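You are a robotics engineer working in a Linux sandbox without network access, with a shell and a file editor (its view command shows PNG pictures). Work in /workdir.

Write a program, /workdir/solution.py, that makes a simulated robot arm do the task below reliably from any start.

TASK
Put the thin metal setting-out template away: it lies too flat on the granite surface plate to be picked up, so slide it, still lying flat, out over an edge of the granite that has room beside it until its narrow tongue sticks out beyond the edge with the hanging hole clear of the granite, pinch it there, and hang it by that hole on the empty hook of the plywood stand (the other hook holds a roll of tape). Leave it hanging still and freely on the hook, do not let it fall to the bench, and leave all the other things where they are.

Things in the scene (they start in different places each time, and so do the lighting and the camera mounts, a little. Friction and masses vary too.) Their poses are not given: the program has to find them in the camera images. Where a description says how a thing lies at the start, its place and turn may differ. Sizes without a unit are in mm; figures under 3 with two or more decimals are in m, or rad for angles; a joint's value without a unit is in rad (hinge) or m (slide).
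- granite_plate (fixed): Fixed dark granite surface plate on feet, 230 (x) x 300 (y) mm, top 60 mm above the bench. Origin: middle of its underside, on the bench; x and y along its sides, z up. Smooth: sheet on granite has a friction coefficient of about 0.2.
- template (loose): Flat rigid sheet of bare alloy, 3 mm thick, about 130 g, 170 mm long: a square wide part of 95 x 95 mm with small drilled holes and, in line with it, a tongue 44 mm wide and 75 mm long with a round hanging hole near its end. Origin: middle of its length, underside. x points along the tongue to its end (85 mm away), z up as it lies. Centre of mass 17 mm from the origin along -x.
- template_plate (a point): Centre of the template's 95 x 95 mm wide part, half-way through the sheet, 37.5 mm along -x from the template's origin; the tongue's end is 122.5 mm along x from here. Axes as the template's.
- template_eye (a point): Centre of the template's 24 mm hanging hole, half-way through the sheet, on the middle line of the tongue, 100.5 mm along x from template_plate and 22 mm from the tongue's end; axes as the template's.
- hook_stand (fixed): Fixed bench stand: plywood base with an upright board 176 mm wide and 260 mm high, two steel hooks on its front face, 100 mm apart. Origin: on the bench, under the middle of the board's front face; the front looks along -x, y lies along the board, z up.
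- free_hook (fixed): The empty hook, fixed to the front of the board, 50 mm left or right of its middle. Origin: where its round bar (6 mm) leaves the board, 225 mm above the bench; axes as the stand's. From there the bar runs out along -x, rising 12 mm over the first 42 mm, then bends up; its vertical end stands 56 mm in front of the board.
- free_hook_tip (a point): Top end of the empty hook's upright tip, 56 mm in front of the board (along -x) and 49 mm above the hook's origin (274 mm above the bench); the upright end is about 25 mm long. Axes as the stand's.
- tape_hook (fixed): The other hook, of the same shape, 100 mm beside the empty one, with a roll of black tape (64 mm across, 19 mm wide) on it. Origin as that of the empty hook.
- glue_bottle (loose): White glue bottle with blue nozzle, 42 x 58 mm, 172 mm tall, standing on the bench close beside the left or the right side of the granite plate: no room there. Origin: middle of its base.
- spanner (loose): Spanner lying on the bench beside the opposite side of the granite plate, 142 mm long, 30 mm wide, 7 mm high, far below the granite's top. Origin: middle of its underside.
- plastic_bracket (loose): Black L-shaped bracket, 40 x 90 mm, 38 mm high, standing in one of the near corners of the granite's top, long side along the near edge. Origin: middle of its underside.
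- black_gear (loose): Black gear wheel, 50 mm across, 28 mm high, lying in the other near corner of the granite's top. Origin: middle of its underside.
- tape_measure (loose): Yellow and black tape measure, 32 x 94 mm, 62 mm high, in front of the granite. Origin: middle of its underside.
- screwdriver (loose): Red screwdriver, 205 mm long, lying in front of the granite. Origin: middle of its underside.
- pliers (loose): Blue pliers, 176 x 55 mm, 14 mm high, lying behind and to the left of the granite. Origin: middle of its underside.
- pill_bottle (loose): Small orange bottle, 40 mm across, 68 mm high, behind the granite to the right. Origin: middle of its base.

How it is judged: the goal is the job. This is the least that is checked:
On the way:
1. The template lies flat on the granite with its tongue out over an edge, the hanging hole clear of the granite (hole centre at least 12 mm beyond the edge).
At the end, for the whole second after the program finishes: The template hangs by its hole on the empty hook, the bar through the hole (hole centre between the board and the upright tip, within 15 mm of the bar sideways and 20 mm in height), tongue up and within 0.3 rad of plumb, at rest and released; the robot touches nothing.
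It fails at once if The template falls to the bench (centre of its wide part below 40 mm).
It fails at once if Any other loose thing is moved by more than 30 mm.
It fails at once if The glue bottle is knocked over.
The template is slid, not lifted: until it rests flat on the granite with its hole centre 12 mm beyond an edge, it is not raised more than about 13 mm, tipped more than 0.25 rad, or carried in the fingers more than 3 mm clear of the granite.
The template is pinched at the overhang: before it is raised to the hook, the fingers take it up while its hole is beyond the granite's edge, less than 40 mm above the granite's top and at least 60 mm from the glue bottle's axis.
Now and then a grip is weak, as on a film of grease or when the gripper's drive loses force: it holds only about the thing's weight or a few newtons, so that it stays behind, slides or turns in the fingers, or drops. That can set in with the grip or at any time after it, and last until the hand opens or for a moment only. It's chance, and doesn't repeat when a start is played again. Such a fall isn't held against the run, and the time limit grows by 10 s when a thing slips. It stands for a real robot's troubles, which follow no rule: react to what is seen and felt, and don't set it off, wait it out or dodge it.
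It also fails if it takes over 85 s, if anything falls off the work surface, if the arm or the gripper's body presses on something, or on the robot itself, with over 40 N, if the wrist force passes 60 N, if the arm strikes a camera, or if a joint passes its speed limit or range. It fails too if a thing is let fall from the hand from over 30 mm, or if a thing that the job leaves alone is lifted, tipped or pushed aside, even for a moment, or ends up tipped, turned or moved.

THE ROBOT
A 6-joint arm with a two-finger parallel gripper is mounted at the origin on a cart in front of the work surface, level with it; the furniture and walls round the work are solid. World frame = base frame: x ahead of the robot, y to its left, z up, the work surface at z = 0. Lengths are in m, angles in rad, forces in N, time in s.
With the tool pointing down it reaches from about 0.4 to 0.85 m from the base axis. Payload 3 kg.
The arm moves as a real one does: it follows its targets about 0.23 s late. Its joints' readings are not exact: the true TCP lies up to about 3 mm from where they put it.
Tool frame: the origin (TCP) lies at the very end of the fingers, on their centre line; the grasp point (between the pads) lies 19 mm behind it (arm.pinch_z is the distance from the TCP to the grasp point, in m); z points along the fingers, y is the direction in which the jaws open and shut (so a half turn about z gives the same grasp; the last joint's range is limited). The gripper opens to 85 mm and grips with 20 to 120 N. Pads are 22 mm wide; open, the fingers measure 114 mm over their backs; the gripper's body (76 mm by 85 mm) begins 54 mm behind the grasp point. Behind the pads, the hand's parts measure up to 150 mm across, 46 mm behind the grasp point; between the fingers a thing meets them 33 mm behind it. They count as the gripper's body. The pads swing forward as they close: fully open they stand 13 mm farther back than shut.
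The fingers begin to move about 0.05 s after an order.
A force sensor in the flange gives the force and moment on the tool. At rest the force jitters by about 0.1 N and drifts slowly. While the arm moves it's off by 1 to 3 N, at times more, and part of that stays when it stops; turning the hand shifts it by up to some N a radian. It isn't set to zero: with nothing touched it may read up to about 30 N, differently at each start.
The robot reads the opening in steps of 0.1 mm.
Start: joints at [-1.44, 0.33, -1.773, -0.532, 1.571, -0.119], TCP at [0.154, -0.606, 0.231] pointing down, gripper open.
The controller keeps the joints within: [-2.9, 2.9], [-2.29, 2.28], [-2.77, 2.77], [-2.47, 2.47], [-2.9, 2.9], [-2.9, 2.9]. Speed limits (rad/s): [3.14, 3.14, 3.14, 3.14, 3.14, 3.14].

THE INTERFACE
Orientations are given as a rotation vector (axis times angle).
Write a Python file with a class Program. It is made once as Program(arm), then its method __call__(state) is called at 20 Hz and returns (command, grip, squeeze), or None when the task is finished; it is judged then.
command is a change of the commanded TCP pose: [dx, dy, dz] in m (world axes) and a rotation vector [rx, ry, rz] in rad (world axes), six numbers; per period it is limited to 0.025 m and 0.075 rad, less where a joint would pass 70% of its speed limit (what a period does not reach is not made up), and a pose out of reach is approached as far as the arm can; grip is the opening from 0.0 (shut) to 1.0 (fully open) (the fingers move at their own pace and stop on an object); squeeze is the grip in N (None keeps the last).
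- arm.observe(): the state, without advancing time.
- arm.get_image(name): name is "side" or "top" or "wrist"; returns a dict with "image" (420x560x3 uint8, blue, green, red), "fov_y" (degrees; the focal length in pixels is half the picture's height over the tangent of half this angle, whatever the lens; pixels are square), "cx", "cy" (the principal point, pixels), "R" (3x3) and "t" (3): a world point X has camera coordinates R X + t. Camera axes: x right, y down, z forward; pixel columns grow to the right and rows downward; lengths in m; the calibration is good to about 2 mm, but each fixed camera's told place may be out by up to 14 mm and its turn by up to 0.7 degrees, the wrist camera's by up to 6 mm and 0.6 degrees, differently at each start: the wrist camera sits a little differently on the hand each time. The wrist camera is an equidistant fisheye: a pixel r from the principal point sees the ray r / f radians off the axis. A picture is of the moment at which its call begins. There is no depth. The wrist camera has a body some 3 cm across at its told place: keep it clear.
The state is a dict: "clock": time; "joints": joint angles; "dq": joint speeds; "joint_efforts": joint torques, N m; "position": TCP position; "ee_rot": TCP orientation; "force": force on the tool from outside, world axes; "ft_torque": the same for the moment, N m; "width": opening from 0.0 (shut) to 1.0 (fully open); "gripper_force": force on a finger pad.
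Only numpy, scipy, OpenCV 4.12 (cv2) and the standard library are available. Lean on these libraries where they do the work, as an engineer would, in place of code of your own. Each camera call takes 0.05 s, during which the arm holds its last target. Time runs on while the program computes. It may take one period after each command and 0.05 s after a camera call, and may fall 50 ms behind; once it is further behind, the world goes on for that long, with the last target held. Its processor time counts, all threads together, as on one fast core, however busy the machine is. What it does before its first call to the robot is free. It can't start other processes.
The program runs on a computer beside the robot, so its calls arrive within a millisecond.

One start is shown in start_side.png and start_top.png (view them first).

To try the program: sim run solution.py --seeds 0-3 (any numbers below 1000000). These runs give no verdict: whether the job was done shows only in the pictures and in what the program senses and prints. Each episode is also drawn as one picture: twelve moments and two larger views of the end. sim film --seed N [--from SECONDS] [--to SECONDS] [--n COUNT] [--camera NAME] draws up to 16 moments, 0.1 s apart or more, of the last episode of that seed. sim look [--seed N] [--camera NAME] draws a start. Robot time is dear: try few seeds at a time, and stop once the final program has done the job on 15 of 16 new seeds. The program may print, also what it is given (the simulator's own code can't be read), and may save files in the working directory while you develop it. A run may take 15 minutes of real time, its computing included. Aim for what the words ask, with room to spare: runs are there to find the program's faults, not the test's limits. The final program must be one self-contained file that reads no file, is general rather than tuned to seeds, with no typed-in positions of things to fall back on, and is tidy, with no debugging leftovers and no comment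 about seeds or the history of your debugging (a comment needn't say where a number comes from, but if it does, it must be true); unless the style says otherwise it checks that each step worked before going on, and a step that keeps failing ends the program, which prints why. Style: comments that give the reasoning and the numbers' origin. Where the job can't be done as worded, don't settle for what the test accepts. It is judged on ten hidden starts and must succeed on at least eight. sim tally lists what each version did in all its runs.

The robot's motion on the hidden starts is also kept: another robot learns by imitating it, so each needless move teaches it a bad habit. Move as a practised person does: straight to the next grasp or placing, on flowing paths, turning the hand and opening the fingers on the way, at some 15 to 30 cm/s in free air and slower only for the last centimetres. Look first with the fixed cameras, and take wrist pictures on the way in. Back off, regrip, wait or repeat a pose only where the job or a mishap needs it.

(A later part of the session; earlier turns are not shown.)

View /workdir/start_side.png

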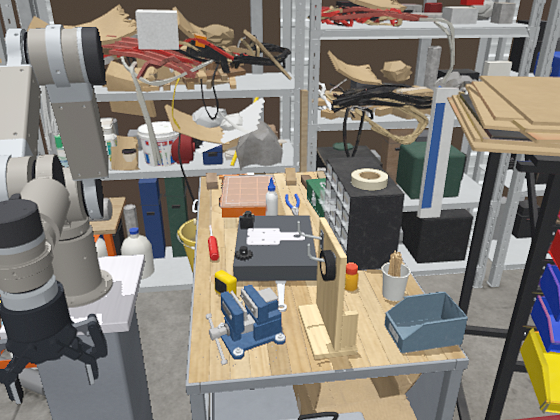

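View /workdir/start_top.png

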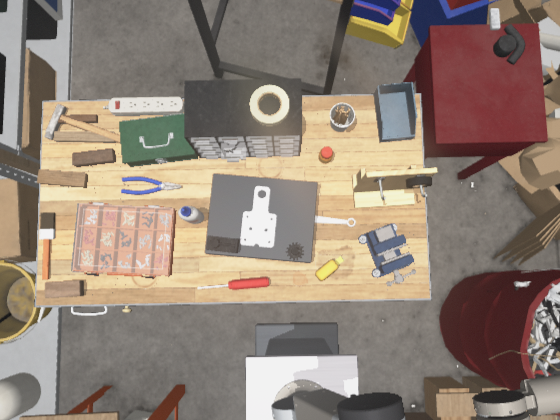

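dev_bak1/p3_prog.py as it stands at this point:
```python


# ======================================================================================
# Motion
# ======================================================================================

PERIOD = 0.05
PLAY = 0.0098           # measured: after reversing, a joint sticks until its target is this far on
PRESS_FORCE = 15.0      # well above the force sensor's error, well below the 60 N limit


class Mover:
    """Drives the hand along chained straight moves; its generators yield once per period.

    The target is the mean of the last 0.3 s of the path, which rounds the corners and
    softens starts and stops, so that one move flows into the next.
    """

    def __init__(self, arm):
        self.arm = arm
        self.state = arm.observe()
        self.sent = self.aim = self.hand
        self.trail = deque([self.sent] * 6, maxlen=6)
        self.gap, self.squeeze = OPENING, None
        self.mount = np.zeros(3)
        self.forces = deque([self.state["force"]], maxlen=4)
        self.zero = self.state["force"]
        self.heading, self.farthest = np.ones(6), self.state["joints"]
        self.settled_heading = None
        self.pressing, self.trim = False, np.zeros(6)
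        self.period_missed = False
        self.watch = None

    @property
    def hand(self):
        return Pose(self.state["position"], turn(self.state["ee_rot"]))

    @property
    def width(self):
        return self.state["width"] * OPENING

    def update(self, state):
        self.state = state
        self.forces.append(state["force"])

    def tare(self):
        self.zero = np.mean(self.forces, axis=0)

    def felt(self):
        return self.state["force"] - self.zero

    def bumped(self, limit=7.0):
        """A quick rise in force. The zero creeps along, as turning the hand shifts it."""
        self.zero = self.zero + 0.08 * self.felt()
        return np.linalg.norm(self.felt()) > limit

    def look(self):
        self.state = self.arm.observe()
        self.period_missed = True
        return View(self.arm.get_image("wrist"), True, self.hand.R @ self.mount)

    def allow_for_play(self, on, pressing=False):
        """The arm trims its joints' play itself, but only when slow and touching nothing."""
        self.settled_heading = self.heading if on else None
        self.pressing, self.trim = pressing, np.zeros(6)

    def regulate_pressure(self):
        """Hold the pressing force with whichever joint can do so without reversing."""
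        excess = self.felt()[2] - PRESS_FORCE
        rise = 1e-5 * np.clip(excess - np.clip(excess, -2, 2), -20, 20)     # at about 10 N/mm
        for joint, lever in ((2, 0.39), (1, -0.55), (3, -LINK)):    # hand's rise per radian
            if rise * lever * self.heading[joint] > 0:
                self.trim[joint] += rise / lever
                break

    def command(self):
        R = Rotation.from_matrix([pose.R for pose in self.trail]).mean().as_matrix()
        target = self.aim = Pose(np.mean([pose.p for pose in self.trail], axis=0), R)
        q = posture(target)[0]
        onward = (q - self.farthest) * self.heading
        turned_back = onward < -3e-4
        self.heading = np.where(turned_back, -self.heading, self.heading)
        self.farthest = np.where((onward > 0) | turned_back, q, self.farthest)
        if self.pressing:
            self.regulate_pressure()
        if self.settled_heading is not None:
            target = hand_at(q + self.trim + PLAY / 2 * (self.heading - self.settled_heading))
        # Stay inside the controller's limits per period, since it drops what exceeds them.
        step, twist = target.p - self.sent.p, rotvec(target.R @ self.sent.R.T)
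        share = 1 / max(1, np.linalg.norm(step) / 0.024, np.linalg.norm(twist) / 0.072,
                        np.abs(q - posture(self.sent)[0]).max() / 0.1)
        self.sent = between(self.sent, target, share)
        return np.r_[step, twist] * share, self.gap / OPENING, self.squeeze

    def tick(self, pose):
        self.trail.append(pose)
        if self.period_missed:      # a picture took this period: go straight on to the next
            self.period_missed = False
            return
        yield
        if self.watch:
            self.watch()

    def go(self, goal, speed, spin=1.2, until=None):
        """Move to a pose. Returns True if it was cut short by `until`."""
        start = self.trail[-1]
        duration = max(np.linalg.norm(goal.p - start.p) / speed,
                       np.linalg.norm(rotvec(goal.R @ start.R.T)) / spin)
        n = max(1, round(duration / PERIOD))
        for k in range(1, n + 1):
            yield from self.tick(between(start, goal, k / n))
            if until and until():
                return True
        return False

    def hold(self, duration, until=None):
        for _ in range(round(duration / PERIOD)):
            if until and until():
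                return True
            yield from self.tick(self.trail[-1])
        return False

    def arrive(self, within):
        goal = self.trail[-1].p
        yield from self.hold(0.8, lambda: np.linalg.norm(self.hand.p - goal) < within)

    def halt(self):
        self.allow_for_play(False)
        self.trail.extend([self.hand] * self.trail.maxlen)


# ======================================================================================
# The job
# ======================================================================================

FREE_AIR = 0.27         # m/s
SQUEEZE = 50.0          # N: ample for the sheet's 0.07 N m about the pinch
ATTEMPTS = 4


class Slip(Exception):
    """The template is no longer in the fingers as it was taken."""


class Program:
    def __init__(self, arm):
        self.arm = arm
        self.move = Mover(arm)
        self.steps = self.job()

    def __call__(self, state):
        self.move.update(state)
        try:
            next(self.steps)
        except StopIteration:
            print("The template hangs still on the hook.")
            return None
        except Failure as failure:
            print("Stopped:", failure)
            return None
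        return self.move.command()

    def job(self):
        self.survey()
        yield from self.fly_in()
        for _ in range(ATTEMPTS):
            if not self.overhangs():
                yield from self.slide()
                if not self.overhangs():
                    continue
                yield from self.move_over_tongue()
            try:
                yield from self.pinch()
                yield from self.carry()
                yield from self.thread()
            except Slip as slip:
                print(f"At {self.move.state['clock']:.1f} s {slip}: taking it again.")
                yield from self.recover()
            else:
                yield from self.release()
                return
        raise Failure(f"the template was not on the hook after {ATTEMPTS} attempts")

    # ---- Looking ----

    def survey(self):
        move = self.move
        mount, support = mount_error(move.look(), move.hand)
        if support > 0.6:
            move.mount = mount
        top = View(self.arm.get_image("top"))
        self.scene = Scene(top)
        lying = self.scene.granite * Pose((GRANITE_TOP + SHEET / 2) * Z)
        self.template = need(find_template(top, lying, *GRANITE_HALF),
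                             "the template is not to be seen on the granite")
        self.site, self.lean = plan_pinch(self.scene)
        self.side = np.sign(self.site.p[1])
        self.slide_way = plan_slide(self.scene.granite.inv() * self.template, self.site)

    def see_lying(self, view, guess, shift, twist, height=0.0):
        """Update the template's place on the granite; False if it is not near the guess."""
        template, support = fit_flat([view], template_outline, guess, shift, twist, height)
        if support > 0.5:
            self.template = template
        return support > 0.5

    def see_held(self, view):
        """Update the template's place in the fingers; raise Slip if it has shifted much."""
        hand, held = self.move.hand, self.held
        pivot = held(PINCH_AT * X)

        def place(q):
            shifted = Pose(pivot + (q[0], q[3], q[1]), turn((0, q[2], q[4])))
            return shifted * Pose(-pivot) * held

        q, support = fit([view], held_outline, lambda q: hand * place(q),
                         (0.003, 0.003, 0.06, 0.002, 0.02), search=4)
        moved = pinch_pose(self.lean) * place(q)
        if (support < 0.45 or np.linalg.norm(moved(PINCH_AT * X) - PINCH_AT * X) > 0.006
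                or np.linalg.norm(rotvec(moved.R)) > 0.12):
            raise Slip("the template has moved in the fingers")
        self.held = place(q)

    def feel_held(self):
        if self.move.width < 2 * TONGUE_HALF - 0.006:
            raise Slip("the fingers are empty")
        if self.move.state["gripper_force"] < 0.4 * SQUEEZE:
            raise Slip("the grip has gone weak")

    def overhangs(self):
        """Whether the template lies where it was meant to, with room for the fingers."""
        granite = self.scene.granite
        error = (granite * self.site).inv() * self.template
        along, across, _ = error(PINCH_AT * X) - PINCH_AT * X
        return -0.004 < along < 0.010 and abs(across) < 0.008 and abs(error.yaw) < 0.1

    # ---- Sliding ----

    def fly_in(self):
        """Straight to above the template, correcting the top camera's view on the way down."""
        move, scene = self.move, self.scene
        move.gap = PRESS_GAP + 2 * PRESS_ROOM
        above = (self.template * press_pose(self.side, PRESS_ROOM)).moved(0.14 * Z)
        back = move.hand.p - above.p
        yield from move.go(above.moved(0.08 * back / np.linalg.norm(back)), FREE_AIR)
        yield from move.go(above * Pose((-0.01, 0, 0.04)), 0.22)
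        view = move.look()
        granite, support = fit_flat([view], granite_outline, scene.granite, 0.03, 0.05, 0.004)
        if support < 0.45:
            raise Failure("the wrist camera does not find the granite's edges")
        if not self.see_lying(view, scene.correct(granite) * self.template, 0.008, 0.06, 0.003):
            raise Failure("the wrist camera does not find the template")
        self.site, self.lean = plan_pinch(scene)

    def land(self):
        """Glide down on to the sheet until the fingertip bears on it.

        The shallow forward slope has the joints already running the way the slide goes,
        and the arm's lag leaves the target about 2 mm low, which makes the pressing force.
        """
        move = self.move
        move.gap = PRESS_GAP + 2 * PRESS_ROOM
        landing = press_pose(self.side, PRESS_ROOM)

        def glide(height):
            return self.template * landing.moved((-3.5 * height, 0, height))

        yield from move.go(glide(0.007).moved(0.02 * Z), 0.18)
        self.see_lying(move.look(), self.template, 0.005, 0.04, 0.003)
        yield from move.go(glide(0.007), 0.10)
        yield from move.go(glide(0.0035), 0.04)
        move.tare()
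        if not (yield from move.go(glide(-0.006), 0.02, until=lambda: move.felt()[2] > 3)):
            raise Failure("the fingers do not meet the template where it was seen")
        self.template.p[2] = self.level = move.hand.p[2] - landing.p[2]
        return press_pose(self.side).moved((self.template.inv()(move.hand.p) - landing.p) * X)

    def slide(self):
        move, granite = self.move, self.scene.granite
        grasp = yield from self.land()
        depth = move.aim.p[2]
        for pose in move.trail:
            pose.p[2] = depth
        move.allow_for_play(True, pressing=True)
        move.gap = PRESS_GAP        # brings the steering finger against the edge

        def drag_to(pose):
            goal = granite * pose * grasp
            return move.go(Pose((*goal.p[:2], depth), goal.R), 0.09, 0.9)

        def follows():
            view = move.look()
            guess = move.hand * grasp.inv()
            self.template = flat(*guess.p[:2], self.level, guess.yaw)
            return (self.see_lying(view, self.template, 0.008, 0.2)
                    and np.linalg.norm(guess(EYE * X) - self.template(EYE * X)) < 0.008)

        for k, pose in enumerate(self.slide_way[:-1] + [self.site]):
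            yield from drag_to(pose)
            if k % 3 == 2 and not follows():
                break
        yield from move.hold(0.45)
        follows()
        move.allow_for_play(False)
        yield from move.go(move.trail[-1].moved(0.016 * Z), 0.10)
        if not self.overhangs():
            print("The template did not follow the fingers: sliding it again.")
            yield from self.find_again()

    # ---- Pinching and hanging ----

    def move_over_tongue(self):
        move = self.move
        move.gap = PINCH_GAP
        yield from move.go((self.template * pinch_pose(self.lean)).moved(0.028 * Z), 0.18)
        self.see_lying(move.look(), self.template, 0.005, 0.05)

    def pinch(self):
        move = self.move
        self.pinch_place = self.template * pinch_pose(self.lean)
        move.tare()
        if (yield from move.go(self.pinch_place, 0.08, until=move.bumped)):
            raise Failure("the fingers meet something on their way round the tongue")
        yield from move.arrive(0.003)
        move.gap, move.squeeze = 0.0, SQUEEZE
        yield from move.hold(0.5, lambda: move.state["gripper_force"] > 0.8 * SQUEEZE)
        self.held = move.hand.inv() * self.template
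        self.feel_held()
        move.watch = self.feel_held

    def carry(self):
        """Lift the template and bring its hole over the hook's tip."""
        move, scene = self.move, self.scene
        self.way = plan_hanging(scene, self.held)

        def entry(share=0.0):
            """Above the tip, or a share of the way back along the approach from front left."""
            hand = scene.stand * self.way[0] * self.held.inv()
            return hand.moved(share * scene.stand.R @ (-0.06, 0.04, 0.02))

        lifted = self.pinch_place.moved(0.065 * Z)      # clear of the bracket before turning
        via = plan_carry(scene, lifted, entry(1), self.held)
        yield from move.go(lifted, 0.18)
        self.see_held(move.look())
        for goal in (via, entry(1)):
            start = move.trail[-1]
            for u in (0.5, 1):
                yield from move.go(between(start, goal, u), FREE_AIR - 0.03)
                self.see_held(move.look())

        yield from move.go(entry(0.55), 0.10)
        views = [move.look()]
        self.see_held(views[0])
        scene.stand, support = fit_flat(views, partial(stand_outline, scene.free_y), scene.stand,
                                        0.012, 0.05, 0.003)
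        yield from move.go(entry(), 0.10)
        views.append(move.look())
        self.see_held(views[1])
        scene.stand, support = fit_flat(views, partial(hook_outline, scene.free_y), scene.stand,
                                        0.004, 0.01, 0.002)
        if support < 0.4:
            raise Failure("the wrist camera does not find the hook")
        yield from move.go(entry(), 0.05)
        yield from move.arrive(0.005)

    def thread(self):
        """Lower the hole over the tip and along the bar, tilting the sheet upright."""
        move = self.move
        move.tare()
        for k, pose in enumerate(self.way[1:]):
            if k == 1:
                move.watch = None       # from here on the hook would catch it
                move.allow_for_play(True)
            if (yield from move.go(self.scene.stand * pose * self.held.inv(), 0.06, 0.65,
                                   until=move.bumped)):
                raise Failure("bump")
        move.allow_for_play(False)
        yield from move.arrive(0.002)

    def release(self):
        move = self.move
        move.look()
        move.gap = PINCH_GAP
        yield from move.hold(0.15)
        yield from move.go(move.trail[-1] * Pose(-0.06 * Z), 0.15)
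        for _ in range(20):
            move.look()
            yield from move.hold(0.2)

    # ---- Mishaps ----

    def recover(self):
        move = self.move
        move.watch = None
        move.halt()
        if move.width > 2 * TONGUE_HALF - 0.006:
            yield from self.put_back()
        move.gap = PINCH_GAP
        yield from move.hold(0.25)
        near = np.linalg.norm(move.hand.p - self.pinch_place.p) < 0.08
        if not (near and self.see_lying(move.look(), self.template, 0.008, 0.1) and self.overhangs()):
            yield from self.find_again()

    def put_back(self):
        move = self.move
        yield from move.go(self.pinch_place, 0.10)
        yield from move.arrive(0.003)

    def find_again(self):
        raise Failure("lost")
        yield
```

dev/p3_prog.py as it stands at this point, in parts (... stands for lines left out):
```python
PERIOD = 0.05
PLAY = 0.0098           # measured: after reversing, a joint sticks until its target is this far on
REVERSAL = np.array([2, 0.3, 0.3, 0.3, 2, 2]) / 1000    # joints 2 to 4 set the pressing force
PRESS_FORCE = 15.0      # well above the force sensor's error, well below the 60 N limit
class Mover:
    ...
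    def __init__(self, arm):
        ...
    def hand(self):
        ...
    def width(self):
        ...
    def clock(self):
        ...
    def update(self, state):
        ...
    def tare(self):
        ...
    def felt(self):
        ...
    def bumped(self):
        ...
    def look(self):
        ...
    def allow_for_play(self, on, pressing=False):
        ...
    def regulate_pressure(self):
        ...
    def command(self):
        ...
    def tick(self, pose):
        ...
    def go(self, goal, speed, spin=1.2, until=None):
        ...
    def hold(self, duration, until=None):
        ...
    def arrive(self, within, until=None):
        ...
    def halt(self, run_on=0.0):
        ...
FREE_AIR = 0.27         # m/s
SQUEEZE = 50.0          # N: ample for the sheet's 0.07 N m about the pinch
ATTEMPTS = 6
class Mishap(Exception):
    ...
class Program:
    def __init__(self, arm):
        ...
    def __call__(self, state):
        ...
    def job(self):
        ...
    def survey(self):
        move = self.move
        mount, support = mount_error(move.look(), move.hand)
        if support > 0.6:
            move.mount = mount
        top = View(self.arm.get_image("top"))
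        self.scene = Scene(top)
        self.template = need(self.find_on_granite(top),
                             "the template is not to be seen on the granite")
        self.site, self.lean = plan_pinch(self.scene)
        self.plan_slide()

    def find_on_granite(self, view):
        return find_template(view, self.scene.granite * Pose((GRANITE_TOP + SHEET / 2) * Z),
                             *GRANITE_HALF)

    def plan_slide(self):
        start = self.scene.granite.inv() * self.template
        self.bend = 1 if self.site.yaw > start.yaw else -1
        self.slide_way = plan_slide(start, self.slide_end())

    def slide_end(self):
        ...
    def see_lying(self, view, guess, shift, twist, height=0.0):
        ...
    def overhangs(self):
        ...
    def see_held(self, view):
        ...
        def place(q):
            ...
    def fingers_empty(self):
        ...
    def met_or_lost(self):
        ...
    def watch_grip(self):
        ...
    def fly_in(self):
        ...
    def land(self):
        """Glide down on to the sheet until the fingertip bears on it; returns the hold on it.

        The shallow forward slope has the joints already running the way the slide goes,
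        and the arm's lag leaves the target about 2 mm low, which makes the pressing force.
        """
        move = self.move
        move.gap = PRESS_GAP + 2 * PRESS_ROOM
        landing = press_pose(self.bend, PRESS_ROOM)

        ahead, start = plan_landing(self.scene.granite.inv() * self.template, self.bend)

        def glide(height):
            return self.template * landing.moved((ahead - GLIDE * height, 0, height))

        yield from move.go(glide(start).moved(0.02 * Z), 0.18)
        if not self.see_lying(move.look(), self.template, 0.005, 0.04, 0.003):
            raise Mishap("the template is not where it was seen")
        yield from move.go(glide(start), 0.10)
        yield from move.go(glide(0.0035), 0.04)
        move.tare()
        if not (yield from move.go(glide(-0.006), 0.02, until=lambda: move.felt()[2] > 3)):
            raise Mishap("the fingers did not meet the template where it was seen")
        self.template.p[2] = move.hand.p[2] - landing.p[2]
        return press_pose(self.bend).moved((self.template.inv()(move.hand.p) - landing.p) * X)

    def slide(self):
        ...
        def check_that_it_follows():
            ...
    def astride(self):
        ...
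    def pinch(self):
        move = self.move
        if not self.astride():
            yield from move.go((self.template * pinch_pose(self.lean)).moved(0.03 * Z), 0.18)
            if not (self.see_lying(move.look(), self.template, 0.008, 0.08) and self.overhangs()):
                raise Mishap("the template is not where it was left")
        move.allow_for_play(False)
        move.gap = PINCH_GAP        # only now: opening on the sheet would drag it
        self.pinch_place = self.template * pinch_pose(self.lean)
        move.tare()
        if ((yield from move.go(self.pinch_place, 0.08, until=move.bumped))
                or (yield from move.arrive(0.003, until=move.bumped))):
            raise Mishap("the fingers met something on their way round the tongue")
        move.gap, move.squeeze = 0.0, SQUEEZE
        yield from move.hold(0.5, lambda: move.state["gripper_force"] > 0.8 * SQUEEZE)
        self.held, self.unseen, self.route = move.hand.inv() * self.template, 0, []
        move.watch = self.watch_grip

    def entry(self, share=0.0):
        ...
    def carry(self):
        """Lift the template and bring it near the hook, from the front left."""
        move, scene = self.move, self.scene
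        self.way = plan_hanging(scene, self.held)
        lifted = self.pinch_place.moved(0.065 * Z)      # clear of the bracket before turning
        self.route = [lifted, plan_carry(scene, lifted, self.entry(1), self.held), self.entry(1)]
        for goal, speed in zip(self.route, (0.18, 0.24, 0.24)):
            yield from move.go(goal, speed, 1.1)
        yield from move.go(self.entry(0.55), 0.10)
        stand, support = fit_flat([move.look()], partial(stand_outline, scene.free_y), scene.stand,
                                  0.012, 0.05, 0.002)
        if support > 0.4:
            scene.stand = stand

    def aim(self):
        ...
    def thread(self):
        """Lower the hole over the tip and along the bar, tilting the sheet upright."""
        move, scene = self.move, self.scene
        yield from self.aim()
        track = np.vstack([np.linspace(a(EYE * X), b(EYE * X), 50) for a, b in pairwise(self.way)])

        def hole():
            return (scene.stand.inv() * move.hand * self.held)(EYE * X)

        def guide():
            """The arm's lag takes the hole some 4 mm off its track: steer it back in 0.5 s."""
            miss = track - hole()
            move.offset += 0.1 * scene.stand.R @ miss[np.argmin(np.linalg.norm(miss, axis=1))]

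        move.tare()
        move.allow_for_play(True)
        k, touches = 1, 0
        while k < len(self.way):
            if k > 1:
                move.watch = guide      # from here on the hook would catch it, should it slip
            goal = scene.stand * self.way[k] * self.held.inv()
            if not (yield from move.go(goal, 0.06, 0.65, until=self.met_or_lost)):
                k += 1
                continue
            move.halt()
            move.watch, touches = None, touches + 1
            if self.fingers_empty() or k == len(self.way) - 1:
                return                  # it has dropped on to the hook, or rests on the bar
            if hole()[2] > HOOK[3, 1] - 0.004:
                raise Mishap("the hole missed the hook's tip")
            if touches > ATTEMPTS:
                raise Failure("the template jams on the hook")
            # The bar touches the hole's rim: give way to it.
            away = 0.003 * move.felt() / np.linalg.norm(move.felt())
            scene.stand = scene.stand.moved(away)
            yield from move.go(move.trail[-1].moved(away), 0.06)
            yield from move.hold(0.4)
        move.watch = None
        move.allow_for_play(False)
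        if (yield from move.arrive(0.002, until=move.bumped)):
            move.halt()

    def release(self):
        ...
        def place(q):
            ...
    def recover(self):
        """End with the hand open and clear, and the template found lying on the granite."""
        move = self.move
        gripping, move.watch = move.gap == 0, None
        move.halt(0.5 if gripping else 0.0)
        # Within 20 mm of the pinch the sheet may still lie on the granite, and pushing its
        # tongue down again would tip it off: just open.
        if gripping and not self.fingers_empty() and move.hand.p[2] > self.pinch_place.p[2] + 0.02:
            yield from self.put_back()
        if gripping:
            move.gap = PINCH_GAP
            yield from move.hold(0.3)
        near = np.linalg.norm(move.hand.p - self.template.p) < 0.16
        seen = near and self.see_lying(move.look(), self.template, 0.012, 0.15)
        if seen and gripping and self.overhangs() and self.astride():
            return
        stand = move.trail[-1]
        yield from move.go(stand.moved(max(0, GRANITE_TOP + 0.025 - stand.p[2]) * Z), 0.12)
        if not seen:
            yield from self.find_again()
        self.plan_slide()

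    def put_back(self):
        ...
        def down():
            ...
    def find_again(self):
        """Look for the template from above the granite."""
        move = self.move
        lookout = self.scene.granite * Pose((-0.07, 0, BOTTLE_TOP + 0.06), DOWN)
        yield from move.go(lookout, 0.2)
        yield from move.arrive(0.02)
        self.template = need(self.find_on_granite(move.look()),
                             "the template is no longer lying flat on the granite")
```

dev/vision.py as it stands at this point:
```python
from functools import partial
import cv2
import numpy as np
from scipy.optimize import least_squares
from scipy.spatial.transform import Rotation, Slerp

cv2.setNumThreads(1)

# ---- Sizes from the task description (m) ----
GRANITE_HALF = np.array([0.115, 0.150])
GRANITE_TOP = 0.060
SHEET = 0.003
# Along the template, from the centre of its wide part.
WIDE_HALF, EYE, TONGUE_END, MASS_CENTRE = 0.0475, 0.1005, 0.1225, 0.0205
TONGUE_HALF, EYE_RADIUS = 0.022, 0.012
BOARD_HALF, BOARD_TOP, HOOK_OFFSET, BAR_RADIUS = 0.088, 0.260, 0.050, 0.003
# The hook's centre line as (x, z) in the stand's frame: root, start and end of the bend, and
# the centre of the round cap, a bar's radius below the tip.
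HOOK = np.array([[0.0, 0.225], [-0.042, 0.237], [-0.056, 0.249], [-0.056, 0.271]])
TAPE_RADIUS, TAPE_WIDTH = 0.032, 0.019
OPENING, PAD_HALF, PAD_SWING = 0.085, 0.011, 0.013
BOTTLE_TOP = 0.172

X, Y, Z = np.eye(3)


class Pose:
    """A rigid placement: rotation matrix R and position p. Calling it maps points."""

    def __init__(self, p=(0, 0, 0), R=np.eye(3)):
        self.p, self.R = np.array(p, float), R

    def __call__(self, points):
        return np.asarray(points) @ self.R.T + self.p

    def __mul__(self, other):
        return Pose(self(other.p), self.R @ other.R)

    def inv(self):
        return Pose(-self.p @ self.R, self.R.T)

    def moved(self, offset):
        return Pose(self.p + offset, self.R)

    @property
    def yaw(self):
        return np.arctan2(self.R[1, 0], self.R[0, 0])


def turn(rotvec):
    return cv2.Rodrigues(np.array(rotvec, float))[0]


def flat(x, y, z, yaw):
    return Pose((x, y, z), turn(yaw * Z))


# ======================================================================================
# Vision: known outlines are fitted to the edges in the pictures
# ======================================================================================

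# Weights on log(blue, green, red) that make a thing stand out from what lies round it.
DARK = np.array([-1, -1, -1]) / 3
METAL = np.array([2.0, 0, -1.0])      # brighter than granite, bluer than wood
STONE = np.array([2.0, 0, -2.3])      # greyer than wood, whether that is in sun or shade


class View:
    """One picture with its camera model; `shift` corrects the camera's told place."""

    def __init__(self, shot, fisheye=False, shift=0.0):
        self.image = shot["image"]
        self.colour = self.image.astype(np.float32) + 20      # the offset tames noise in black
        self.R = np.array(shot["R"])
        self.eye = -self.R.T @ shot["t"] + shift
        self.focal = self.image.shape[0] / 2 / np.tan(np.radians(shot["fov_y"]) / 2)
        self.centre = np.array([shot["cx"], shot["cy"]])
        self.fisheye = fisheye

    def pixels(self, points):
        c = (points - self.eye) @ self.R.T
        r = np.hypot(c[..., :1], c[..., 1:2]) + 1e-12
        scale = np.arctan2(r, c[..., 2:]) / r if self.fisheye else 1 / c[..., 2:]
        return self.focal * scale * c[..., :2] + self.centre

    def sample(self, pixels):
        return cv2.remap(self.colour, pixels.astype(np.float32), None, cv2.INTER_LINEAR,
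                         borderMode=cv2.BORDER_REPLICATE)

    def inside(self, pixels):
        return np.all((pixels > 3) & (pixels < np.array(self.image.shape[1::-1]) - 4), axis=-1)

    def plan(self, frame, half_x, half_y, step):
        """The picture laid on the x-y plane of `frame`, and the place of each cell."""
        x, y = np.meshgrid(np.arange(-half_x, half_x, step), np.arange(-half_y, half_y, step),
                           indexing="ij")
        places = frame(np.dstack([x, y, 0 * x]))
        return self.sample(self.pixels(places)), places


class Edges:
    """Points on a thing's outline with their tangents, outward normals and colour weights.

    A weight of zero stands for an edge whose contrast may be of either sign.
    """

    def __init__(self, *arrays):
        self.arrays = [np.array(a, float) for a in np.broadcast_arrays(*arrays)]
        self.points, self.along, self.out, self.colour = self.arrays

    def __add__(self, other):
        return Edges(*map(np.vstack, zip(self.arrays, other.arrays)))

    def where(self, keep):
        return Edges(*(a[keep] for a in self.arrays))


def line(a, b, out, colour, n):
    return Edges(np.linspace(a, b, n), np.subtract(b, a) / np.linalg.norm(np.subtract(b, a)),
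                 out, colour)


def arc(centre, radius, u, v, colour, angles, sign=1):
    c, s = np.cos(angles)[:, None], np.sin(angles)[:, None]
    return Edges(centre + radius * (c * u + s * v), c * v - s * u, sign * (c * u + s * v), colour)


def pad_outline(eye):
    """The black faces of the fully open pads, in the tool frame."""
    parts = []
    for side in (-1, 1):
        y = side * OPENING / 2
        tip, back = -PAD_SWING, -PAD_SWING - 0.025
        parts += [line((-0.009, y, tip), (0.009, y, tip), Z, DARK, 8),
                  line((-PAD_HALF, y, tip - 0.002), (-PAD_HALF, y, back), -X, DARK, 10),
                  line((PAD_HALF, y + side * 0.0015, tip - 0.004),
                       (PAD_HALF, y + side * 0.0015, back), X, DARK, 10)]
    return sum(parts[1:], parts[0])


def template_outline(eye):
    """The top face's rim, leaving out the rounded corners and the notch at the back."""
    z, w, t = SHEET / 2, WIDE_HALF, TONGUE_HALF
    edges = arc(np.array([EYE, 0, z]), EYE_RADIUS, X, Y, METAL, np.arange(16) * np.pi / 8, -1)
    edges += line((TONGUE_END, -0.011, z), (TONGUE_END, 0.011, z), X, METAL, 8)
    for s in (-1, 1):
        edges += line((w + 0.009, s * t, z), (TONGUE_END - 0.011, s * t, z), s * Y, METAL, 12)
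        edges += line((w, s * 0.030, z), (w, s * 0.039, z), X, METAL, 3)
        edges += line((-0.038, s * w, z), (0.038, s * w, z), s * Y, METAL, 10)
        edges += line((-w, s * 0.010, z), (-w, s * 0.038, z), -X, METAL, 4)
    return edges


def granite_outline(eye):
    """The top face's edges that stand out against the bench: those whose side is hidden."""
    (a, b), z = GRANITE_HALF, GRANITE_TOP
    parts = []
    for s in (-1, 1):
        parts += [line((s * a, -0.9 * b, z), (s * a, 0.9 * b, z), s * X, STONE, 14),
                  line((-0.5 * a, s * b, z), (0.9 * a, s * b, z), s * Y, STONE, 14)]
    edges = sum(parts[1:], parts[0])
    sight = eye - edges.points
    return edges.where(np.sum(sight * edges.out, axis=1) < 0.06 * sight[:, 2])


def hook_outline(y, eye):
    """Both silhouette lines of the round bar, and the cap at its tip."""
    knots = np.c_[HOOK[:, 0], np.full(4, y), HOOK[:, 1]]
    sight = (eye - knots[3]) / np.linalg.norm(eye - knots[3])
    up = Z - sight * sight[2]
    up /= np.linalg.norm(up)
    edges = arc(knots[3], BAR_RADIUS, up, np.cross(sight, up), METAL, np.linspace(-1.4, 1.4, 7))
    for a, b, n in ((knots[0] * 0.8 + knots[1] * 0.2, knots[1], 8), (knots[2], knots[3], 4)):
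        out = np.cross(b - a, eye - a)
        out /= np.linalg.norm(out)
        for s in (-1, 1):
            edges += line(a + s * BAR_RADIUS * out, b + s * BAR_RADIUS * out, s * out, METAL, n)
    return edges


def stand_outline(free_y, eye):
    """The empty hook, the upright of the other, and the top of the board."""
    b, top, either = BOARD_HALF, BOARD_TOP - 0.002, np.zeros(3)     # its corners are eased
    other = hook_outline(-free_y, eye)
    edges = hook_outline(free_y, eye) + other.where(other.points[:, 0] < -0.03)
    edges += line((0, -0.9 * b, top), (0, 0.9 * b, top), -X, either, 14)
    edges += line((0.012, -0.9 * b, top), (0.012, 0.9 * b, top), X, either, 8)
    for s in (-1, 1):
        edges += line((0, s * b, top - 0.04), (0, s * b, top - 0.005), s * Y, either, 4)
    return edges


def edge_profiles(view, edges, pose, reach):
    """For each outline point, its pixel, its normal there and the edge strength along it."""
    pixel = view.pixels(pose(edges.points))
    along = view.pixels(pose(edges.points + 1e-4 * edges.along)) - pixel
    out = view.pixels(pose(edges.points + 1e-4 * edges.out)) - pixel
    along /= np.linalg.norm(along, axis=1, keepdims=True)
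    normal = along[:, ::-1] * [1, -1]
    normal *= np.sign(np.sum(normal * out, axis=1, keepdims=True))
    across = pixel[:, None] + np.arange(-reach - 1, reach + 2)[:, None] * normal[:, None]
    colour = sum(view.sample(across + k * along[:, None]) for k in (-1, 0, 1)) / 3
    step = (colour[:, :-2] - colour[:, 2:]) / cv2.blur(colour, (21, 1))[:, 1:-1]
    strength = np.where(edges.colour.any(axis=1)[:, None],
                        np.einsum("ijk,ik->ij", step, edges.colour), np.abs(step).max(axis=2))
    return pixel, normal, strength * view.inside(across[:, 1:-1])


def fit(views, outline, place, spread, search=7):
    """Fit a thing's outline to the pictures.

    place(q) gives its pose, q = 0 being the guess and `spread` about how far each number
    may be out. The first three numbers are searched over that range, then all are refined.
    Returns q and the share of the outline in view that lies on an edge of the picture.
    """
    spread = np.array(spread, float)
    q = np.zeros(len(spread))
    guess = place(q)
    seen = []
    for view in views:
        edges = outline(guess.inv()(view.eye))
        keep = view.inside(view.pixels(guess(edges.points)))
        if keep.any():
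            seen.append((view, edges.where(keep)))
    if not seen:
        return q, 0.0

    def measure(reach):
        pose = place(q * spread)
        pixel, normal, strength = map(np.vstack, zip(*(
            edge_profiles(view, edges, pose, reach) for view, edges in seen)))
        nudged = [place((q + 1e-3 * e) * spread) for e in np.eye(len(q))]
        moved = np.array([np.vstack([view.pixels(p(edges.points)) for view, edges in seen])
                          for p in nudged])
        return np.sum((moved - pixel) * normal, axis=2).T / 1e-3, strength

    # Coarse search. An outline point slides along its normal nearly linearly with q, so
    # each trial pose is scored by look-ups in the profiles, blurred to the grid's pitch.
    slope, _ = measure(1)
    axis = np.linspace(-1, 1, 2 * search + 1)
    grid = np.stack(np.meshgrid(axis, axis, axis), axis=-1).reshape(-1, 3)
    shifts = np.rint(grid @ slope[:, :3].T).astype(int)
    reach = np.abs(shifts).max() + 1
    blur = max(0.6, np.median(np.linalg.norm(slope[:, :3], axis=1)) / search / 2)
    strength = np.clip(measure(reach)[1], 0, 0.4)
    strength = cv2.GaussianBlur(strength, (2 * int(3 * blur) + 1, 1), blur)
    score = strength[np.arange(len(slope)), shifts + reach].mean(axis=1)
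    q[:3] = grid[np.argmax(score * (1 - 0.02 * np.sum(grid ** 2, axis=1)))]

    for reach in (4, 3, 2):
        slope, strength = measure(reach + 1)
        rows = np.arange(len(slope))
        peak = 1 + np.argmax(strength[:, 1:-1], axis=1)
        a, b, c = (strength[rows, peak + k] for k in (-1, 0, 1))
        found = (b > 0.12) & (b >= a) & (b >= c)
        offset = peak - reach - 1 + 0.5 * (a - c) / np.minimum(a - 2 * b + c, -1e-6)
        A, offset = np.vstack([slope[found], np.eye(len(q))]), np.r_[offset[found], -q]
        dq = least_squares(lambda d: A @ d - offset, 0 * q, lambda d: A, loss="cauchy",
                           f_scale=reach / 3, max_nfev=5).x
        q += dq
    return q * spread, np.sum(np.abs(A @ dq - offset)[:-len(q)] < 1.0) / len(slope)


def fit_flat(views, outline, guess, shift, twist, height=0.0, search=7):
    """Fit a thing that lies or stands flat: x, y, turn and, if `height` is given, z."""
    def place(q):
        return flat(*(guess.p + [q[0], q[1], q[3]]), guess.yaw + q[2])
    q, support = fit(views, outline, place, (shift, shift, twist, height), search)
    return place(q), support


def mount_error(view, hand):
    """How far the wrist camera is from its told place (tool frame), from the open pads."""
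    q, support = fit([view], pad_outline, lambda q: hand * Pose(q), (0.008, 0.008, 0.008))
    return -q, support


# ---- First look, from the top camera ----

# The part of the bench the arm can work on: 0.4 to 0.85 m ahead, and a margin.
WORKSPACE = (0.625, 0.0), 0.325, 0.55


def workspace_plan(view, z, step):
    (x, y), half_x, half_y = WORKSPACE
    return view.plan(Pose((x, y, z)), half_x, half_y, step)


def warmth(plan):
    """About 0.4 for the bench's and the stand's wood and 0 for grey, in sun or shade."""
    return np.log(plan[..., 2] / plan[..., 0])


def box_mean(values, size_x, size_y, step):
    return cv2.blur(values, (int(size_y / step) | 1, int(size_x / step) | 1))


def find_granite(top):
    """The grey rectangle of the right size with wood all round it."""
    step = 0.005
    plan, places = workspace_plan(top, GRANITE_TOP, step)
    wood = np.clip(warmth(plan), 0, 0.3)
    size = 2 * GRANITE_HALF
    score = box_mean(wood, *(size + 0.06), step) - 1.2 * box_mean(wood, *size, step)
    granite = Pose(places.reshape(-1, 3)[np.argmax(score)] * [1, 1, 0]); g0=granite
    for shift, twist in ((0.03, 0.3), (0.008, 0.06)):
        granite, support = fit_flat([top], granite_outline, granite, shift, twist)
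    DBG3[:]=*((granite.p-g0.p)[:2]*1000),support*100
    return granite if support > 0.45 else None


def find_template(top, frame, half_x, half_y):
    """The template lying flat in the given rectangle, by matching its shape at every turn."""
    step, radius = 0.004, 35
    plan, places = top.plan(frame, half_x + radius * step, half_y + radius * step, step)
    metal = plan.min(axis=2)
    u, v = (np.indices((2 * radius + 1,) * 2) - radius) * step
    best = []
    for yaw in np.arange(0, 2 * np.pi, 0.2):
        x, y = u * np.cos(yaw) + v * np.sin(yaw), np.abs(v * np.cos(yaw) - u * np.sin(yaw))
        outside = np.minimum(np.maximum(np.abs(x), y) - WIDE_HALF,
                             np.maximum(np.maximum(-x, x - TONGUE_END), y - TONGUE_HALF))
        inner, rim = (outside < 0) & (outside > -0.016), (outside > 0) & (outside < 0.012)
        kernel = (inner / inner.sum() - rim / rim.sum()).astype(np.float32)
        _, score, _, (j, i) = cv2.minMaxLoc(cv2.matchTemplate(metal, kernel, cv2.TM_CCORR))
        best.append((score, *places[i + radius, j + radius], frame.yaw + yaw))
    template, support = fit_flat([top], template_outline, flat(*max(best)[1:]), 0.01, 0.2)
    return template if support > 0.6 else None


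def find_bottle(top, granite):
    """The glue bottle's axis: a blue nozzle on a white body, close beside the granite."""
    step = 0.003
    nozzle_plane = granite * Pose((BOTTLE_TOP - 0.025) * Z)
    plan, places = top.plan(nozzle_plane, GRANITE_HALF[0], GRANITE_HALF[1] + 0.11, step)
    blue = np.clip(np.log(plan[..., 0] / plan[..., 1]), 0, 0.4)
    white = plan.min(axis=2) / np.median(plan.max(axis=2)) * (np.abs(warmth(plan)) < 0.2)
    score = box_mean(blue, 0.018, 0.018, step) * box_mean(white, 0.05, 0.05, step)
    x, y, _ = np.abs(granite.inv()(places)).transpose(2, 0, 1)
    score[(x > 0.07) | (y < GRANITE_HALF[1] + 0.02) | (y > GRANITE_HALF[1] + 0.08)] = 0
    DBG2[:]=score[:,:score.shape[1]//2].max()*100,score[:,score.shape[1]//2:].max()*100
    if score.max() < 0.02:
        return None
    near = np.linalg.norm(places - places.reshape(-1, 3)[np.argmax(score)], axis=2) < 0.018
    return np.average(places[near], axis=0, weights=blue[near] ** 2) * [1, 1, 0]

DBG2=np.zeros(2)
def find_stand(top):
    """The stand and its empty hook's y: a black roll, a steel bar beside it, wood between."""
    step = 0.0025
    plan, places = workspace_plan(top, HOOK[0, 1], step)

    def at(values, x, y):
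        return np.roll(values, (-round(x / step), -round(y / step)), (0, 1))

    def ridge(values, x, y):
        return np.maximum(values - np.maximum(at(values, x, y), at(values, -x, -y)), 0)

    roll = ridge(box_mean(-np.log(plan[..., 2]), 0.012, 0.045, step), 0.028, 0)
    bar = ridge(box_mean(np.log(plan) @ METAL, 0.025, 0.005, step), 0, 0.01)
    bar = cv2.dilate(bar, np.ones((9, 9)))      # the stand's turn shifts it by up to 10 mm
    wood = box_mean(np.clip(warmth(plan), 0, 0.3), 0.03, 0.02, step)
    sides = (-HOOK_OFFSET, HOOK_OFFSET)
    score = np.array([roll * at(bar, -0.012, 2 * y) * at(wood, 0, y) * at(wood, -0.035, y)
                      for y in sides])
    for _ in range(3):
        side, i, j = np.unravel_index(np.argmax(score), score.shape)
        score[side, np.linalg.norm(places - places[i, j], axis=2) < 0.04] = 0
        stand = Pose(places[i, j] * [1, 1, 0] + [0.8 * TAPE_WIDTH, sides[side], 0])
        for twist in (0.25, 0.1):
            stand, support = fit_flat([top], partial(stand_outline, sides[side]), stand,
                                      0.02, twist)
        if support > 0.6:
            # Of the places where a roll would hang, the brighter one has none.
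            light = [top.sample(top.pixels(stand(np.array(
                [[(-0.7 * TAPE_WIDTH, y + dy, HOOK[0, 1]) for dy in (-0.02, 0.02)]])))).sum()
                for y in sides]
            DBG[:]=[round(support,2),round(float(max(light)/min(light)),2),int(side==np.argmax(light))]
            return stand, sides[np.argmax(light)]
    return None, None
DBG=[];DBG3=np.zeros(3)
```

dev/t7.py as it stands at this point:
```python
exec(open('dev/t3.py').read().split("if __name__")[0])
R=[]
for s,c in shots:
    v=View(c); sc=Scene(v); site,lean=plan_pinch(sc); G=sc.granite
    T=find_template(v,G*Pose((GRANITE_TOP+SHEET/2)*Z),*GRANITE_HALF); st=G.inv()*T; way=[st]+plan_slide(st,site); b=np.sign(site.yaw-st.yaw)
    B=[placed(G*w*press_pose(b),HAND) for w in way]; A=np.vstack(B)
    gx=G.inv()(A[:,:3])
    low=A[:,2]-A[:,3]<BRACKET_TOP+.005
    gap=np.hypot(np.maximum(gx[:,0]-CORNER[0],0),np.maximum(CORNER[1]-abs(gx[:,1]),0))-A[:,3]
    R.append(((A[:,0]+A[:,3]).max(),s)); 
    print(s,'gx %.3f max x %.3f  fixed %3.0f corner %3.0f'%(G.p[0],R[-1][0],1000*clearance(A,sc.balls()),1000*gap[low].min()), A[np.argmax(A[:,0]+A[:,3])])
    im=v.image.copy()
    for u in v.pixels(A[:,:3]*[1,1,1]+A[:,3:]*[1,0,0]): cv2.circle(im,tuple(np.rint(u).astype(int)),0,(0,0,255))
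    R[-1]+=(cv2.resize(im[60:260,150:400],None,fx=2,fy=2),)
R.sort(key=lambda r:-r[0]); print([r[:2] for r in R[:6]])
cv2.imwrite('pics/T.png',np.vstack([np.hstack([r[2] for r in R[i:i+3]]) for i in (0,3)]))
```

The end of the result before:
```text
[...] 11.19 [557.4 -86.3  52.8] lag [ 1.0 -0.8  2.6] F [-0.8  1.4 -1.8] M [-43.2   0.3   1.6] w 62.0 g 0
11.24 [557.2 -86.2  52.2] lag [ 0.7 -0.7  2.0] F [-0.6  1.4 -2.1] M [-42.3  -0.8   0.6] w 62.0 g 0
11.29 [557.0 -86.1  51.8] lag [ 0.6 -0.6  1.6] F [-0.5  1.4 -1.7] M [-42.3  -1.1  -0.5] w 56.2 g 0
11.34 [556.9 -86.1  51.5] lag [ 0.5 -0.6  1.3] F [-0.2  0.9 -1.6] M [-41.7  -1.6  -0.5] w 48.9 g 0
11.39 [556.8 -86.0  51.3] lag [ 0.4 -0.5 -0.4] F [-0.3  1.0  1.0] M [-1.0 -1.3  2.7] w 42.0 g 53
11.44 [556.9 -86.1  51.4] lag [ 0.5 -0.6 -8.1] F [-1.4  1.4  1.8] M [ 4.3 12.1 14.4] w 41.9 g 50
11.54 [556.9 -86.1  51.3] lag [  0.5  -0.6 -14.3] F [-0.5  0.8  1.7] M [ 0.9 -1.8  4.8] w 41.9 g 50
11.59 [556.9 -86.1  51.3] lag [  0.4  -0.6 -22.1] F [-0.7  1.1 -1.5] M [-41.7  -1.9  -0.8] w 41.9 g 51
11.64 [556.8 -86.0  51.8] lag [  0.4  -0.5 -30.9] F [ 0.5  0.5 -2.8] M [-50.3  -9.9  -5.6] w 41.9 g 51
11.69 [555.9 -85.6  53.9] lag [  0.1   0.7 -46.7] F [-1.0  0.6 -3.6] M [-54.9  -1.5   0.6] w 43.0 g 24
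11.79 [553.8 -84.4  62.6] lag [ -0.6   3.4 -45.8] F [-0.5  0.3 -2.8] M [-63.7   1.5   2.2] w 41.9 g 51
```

```bash
cd /workdir && python3 - <<'EOF'
import pickle,glob,numpy as np
for f in sorted(glob.glob('data/log_*.pkl')):
    log,pics=pickle.load(open(f,'rb')); t0=None; out=[]
    for a,l in zip(log,log[1:]):
        if l['gap']==0 and a['gap']==0:
            if t0 is None and l['gripper_force']>40: t0=l['clock']; z0=l['position'][2]; out.append('| grip %.1f:'%t0)
            elif t0 is not None and (l['gripper_force']<46 or abs(l['width']-a['width'])*85>.15): out.append('(+%.2f dz %.0f w %.1f g %.0f)'%(l['clock']-t0,1000*(l['position'][2]-z0),l['width']*85,l['gripper_force']))
        else: t0=None
    print(f,' '.join(out)[:300])
EOF
```

```text
data/log_0.pkl | grip 9.3:
data/log_1.pkl | grip 9.4: | grip 11.2:
data/log_121.pkl | grip 9.2:
data/log_131.pkl | grip 12.9:
data/log_134.pkl | grip 9.2:
data/log_138.pkl | grip 9.7:
data/log_2.pkl | grip 9.8:
data/log_3.pkl | grip 9.5:
data/log_5.pkl | grip 9.7:
data/log_6.pkl | grip 9.0: (+1.15 dz 103 w 44.0 g 0) (+1.20 dz 106 w 44.0 g 0) (+1.25 dz 110 w 38.1 g 0) | grip 17.9:
data/log_7.pkl | grip 8.9: (+1.00 dz 92 w 43.9 g 0) (+1.05 dz 97 w 43.0 g 23) (+1.10 dz 101 w 43.0 g 23) (+1.15 dz 103 w 43.0 g 23) (+1.20 dz 102 w 43.0 g 23) (+1.25 dz 103 w 43.0 g 23) (+1.30 dz 101 w 43.0 g 23) (+1.35 dz 96 w 43.0 g 23) (+1.40 dz 91 w 43.0 g 23) (+1.45 dz 87 w 43.0 g 23) (+1.50 dz 81 w 43.0 g 23
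data/log_7slip.pkl | grip 8.9: (+1.00 dz 92 w 43.9 g 0) (+1.05 dz 97 w 43.0 g 23) (+1.10 dz 101 w 43.0 g 23) (+1.15 dz 103 w 43.0 g 23) (+1.20 dz 102 w 43.0 g 23) (+1.25 dz 103 w 43.0 g 23) (+1.30 dz 101 w 43.0 g 23) (+1.35 dz 96 w 43.0 g 23) (+1.40 dz 91 w 43.0 g 23) (+1.45 dz 87 w 43.0 g 23) (+1.50 dz 81 w 43.0 g 23
data/log_8.pkl | grip 9.8: | grip 11.4: (+0.30 dz 3 w 43.0 g 24) (+0.40 dz 11 w 41.9 g 51) (+2.85 dz 221 w 46.0 g 0) (+2.90 dz 220 w 46.0 g 0) (+2.95 dz 218 w 46.0 g 0) (+3.00 dz 218 w 46.0 g 0) (+3.05 dz 219 w 46.0 g 0) (+3.10 dz 221 w 46.0 g 0) (+3.15 dz 222 w 46.0 g 0) (+3.20 dz 223 w 46.0 g 0) (+3.25 dz 227 w
```

```bash
cd /workdir && python3 - <<'EOF'
p=open('dev/p3_prog.py').read()
p=p.replace('''        self.survey()
        yield from self.fly_in()
''','''        yield from self.persist(self.survey)
        yield from self.fly_in()
''')
p=p.replace('''    def survey(self):
        move = self.move
''','''    def persist(self, looking):
        """Do a step that only looks, with up to two fresh pictures should it fail."""
        for tries_left in (2, 1, 0):
            try:
                return looking()
            except (Failure, Mishap):
                if not tries_left:
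                    raise
            yield from self.move.hold(0.15)

    def survey(self):
        """Calibrate the wrist camera on the fingers, and find everything from the top camera."""
        move = self.move
''')
old=p[p.index("        self.template = need(self.find_on_granite(top),"):p.index("    def plan_slide(self):")]
p=p.replace(old,'''        self.search_granite(top)
        self.site, self.lean = plan_pinch(self.scene)
        self.plan_slide()

    def search_granite(self, view):
        self.template = need(find_template(view, self.scene.granite),
                             "the template is not to be seen lying flat on the granite")

    def refine_survey(self):
        """The top camera's told place is out by centimetres: correct it from the wrist."""
        view, granite = self.move.look(), self.scene.granite
        for shift, twist in ((0.03, 0.05), (0.005, 0.02)):
            granite, support = fit_flat([view], granite_outline, granite, shift, twist, 0.002)
        if support < 0.45:
            raise Failure("the wrist camera does not find the granite's edges")
        self.template = self.scene.correct(granite) * self.template
        if not self.see_lying(0.008, 0.06, 0.003):
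            raise Failure("the wrist camera does not find the template")
        self.site, self.lean = plan_pinch(self.scene)

''')
old=p[p.index("    def see_lying("):p.index("    def overhangs(self):")]
p=p.replace(old,'''    def see_lying(self, shift, twist, height=0.0):
        """Update the template's place on the granite; False if it is not where it is expected."""
        template, support = fit_flat([self.move.look()], template_outline, self.template,
                                     shift, twist, height)
        if support > 0.5:
            self.template = template
        return support > 0.5

    def see_hooks(self):
        stand, support = fit_flat([self.move.look()], partial(hooks_outline, self.scene.free_y),
                                  self.scene.stand, 0.005, 0.02, 0.0015)
        if support < 0.4:
            raise Mishap("the wrist camera did not find the hook")
        self.scene.stand = stand

''')
old=p[p.index("        view = move.look()\n        granite = scene.granite"):p.index("    def land(self):")]
p=p.replace(old,'''        yield from self.persist(self.refine_survey)

''')
p=p.replace('''        move, scene = self.move, self.scene
        move.gap = PRESS_GAP + 2 * PRESS_ROOM
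        above''','''        move = self.move
        move.gap = PRESS_GAP + 2 * PRESS_ROOM
        above''')
p=p.replace("if not self.see_lying(move.look(), self.template, 0.005, 0.04, 0.003):","if not self.see_lying(0.007, 0.05, 0.003):")
p=p.replace('''            view = move.look()
            guess = move.hand * grasp.inv()
            self.template = flat(*guess.p[:2], level, guess.yaw)
            if not (self.see_lying(view, self.template, 0.008, 0.2)
''','''            guess = move.hand * grasp.inv()
            self.template = flat(*guess.p[:2], level, guess.yaw)
            if not (self.see_lying(0.008, 0.2)
''')
p=p.replace("self.see_lying(move.look(), self.template, 0.008, 0.08)","self.see_lying(0.008, 0.08)")
p=p.replace("self.see_lying(move.look(), self.template, 0.012, 0.15)","self.see_lying(0.012, 0.15)")
p=p.replace('''    def see_held(self, view):
        """Update the template's place in the fingers, and check that it has not slipped."""
        hand, held = self.move.hand, self.held
''','''    def see_held(self):
        """Update the template's place in the fingers, and check that it has not slipped."""
        view, hand, held = self.move.look(), self.move.hand, self.held
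''')
p=p.replace("self.see_held(move.look())","self.see_held()")
old=p[p.index("        yield from move.go(self.entry(0.55), 0.10)"):p.index("    def thread(self):")]
p=p.replace(old,'''        # One camera measures both the hole and the hook, so its own errors cancel.
        yield from move.go(self.entry(0.55), 0.10)
        stand, support = fit_flat([move.look()], partial(stand_outline, scene.free_y), scene.stand,
                                  0.012, 0.05, 0.002)
        if support > 0.4:
            scene.stand = stand
        yield from move.go(self.entry(), 0.10)
        yield from self.persist(self.see_hooks)
        yield from move.go(self.entry(), 0.05)
        yield from move.arrive(0.005)

''')
p=p.replace("        yield from self.aim()\n","")
p=p.replace('''"""Lift the template and bring it near the hook, from the front left."""''','''"""Lift the template and bring its hole over the hook's tip, from the front left."""''')
p=p.replace('''        self.template = need(self.find_on_granite(move.look()),
                             "the template is no longer lying flat on the granite")
''','''        yield from self.persist(lambda: self.search_granite(move.look()))
''')
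p=p.replace('''        stand = move.trail[-1]
        yield from move.go(stand.moved(max(0, GRANITE_TOP + 0.025 - stand.p[2]) * Z), 0.12)
''','''        here = move.trail[-1]
        yield from move.go(here.moved(max(0, GRANITE_TOP + 0.025 - here.p[2]) * Z), 0.12)
''')
open('dev/p3_prog.py','w').write(p)
p=open('dev/p1_vision.py').read()
p=p.replace('''def find_template(top, frame, half_x, half_y):
    """The template lying flat in the given rectangle, by matching its shape at every turn."""
    step, radius = 0.004, 35
    plan, places = top.plan(frame, half_x + radius * step, half_y + radius * step, step)
''','''def find_template(view, granite):
    """The template lying flat on the granite, by matching its shape at every turn."""
    step, radius = 0.004, 35
    plan, places = view.plan(granite.moved((GRANITE_TOP + SHEET / 2) * Z),
                             *(GRANITE_HALF + radius * step), step)
''')
p=p.replace("frame.yaw + yaw))\n    template, support = fit_flat([top], template_outline","granite.yaw + yaw))\n    template, support = fit_flat([view], template_outline")
open('dev/p1_vision.py','w').write(p)
EOF
sed -i 's/find_template(v,G\*Pose((GRANITE_TOP+SHEET\/2)\*Z),\*GRANITE_HALF)/find_template(v,G)/' dev/t7.py dev/t8.py
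ls data | head -80 | tr '\n' ' '; sim look --seed 300 --camera top; ls -t pics | head -3; python3 -c "
import cv2; print(cv2.imread('data/top_100.png').shape)"
```

```text
cap_0.pkl cap_1.pkl cap_10.pkl cap_11.pkl cap_2.pkl cap_3.pkl cap_4.pkl cap_5.pkl cap_6.pkl cap_7.pkl cap_8.pkl cap_9.pkl explore.pkl log_0.pkl log_1.pkl log_121.pkl log_131.pkl log_134.pkl log_138.pkl log_2.pkl log_3.pkl log_5.pkl log_6.pkl log_7.pkl log_7slip.pkl log_8.pkl scenes.pkl top_100.png top_101.png top_102.png top_103.png top_104.png top_105.png top_106.png top_107.png top_108.png top_109.png top_110.png top_111.png top_112.png top_113.png top_114.png top_115.png top_116.png top_117.png top_118.png top_119.png top_120.png top_121.png top_122.png top_123.png top_124.png top_125.png top_126.png top_127.png top_128.png top_129.png top_130.png top_131.png top_132.png top_133.png top_134.png top_135.png top_136.png top_137.png top_138.png top_139.png top_140.png top_141.png top_142.png top_143.png top_144.png top_145.png top_146.png top_147.png picture: /workdir/pics/look_54.png
look_54.png
film_33_8.png
film_32_6.png
(420, 560, 3)
```

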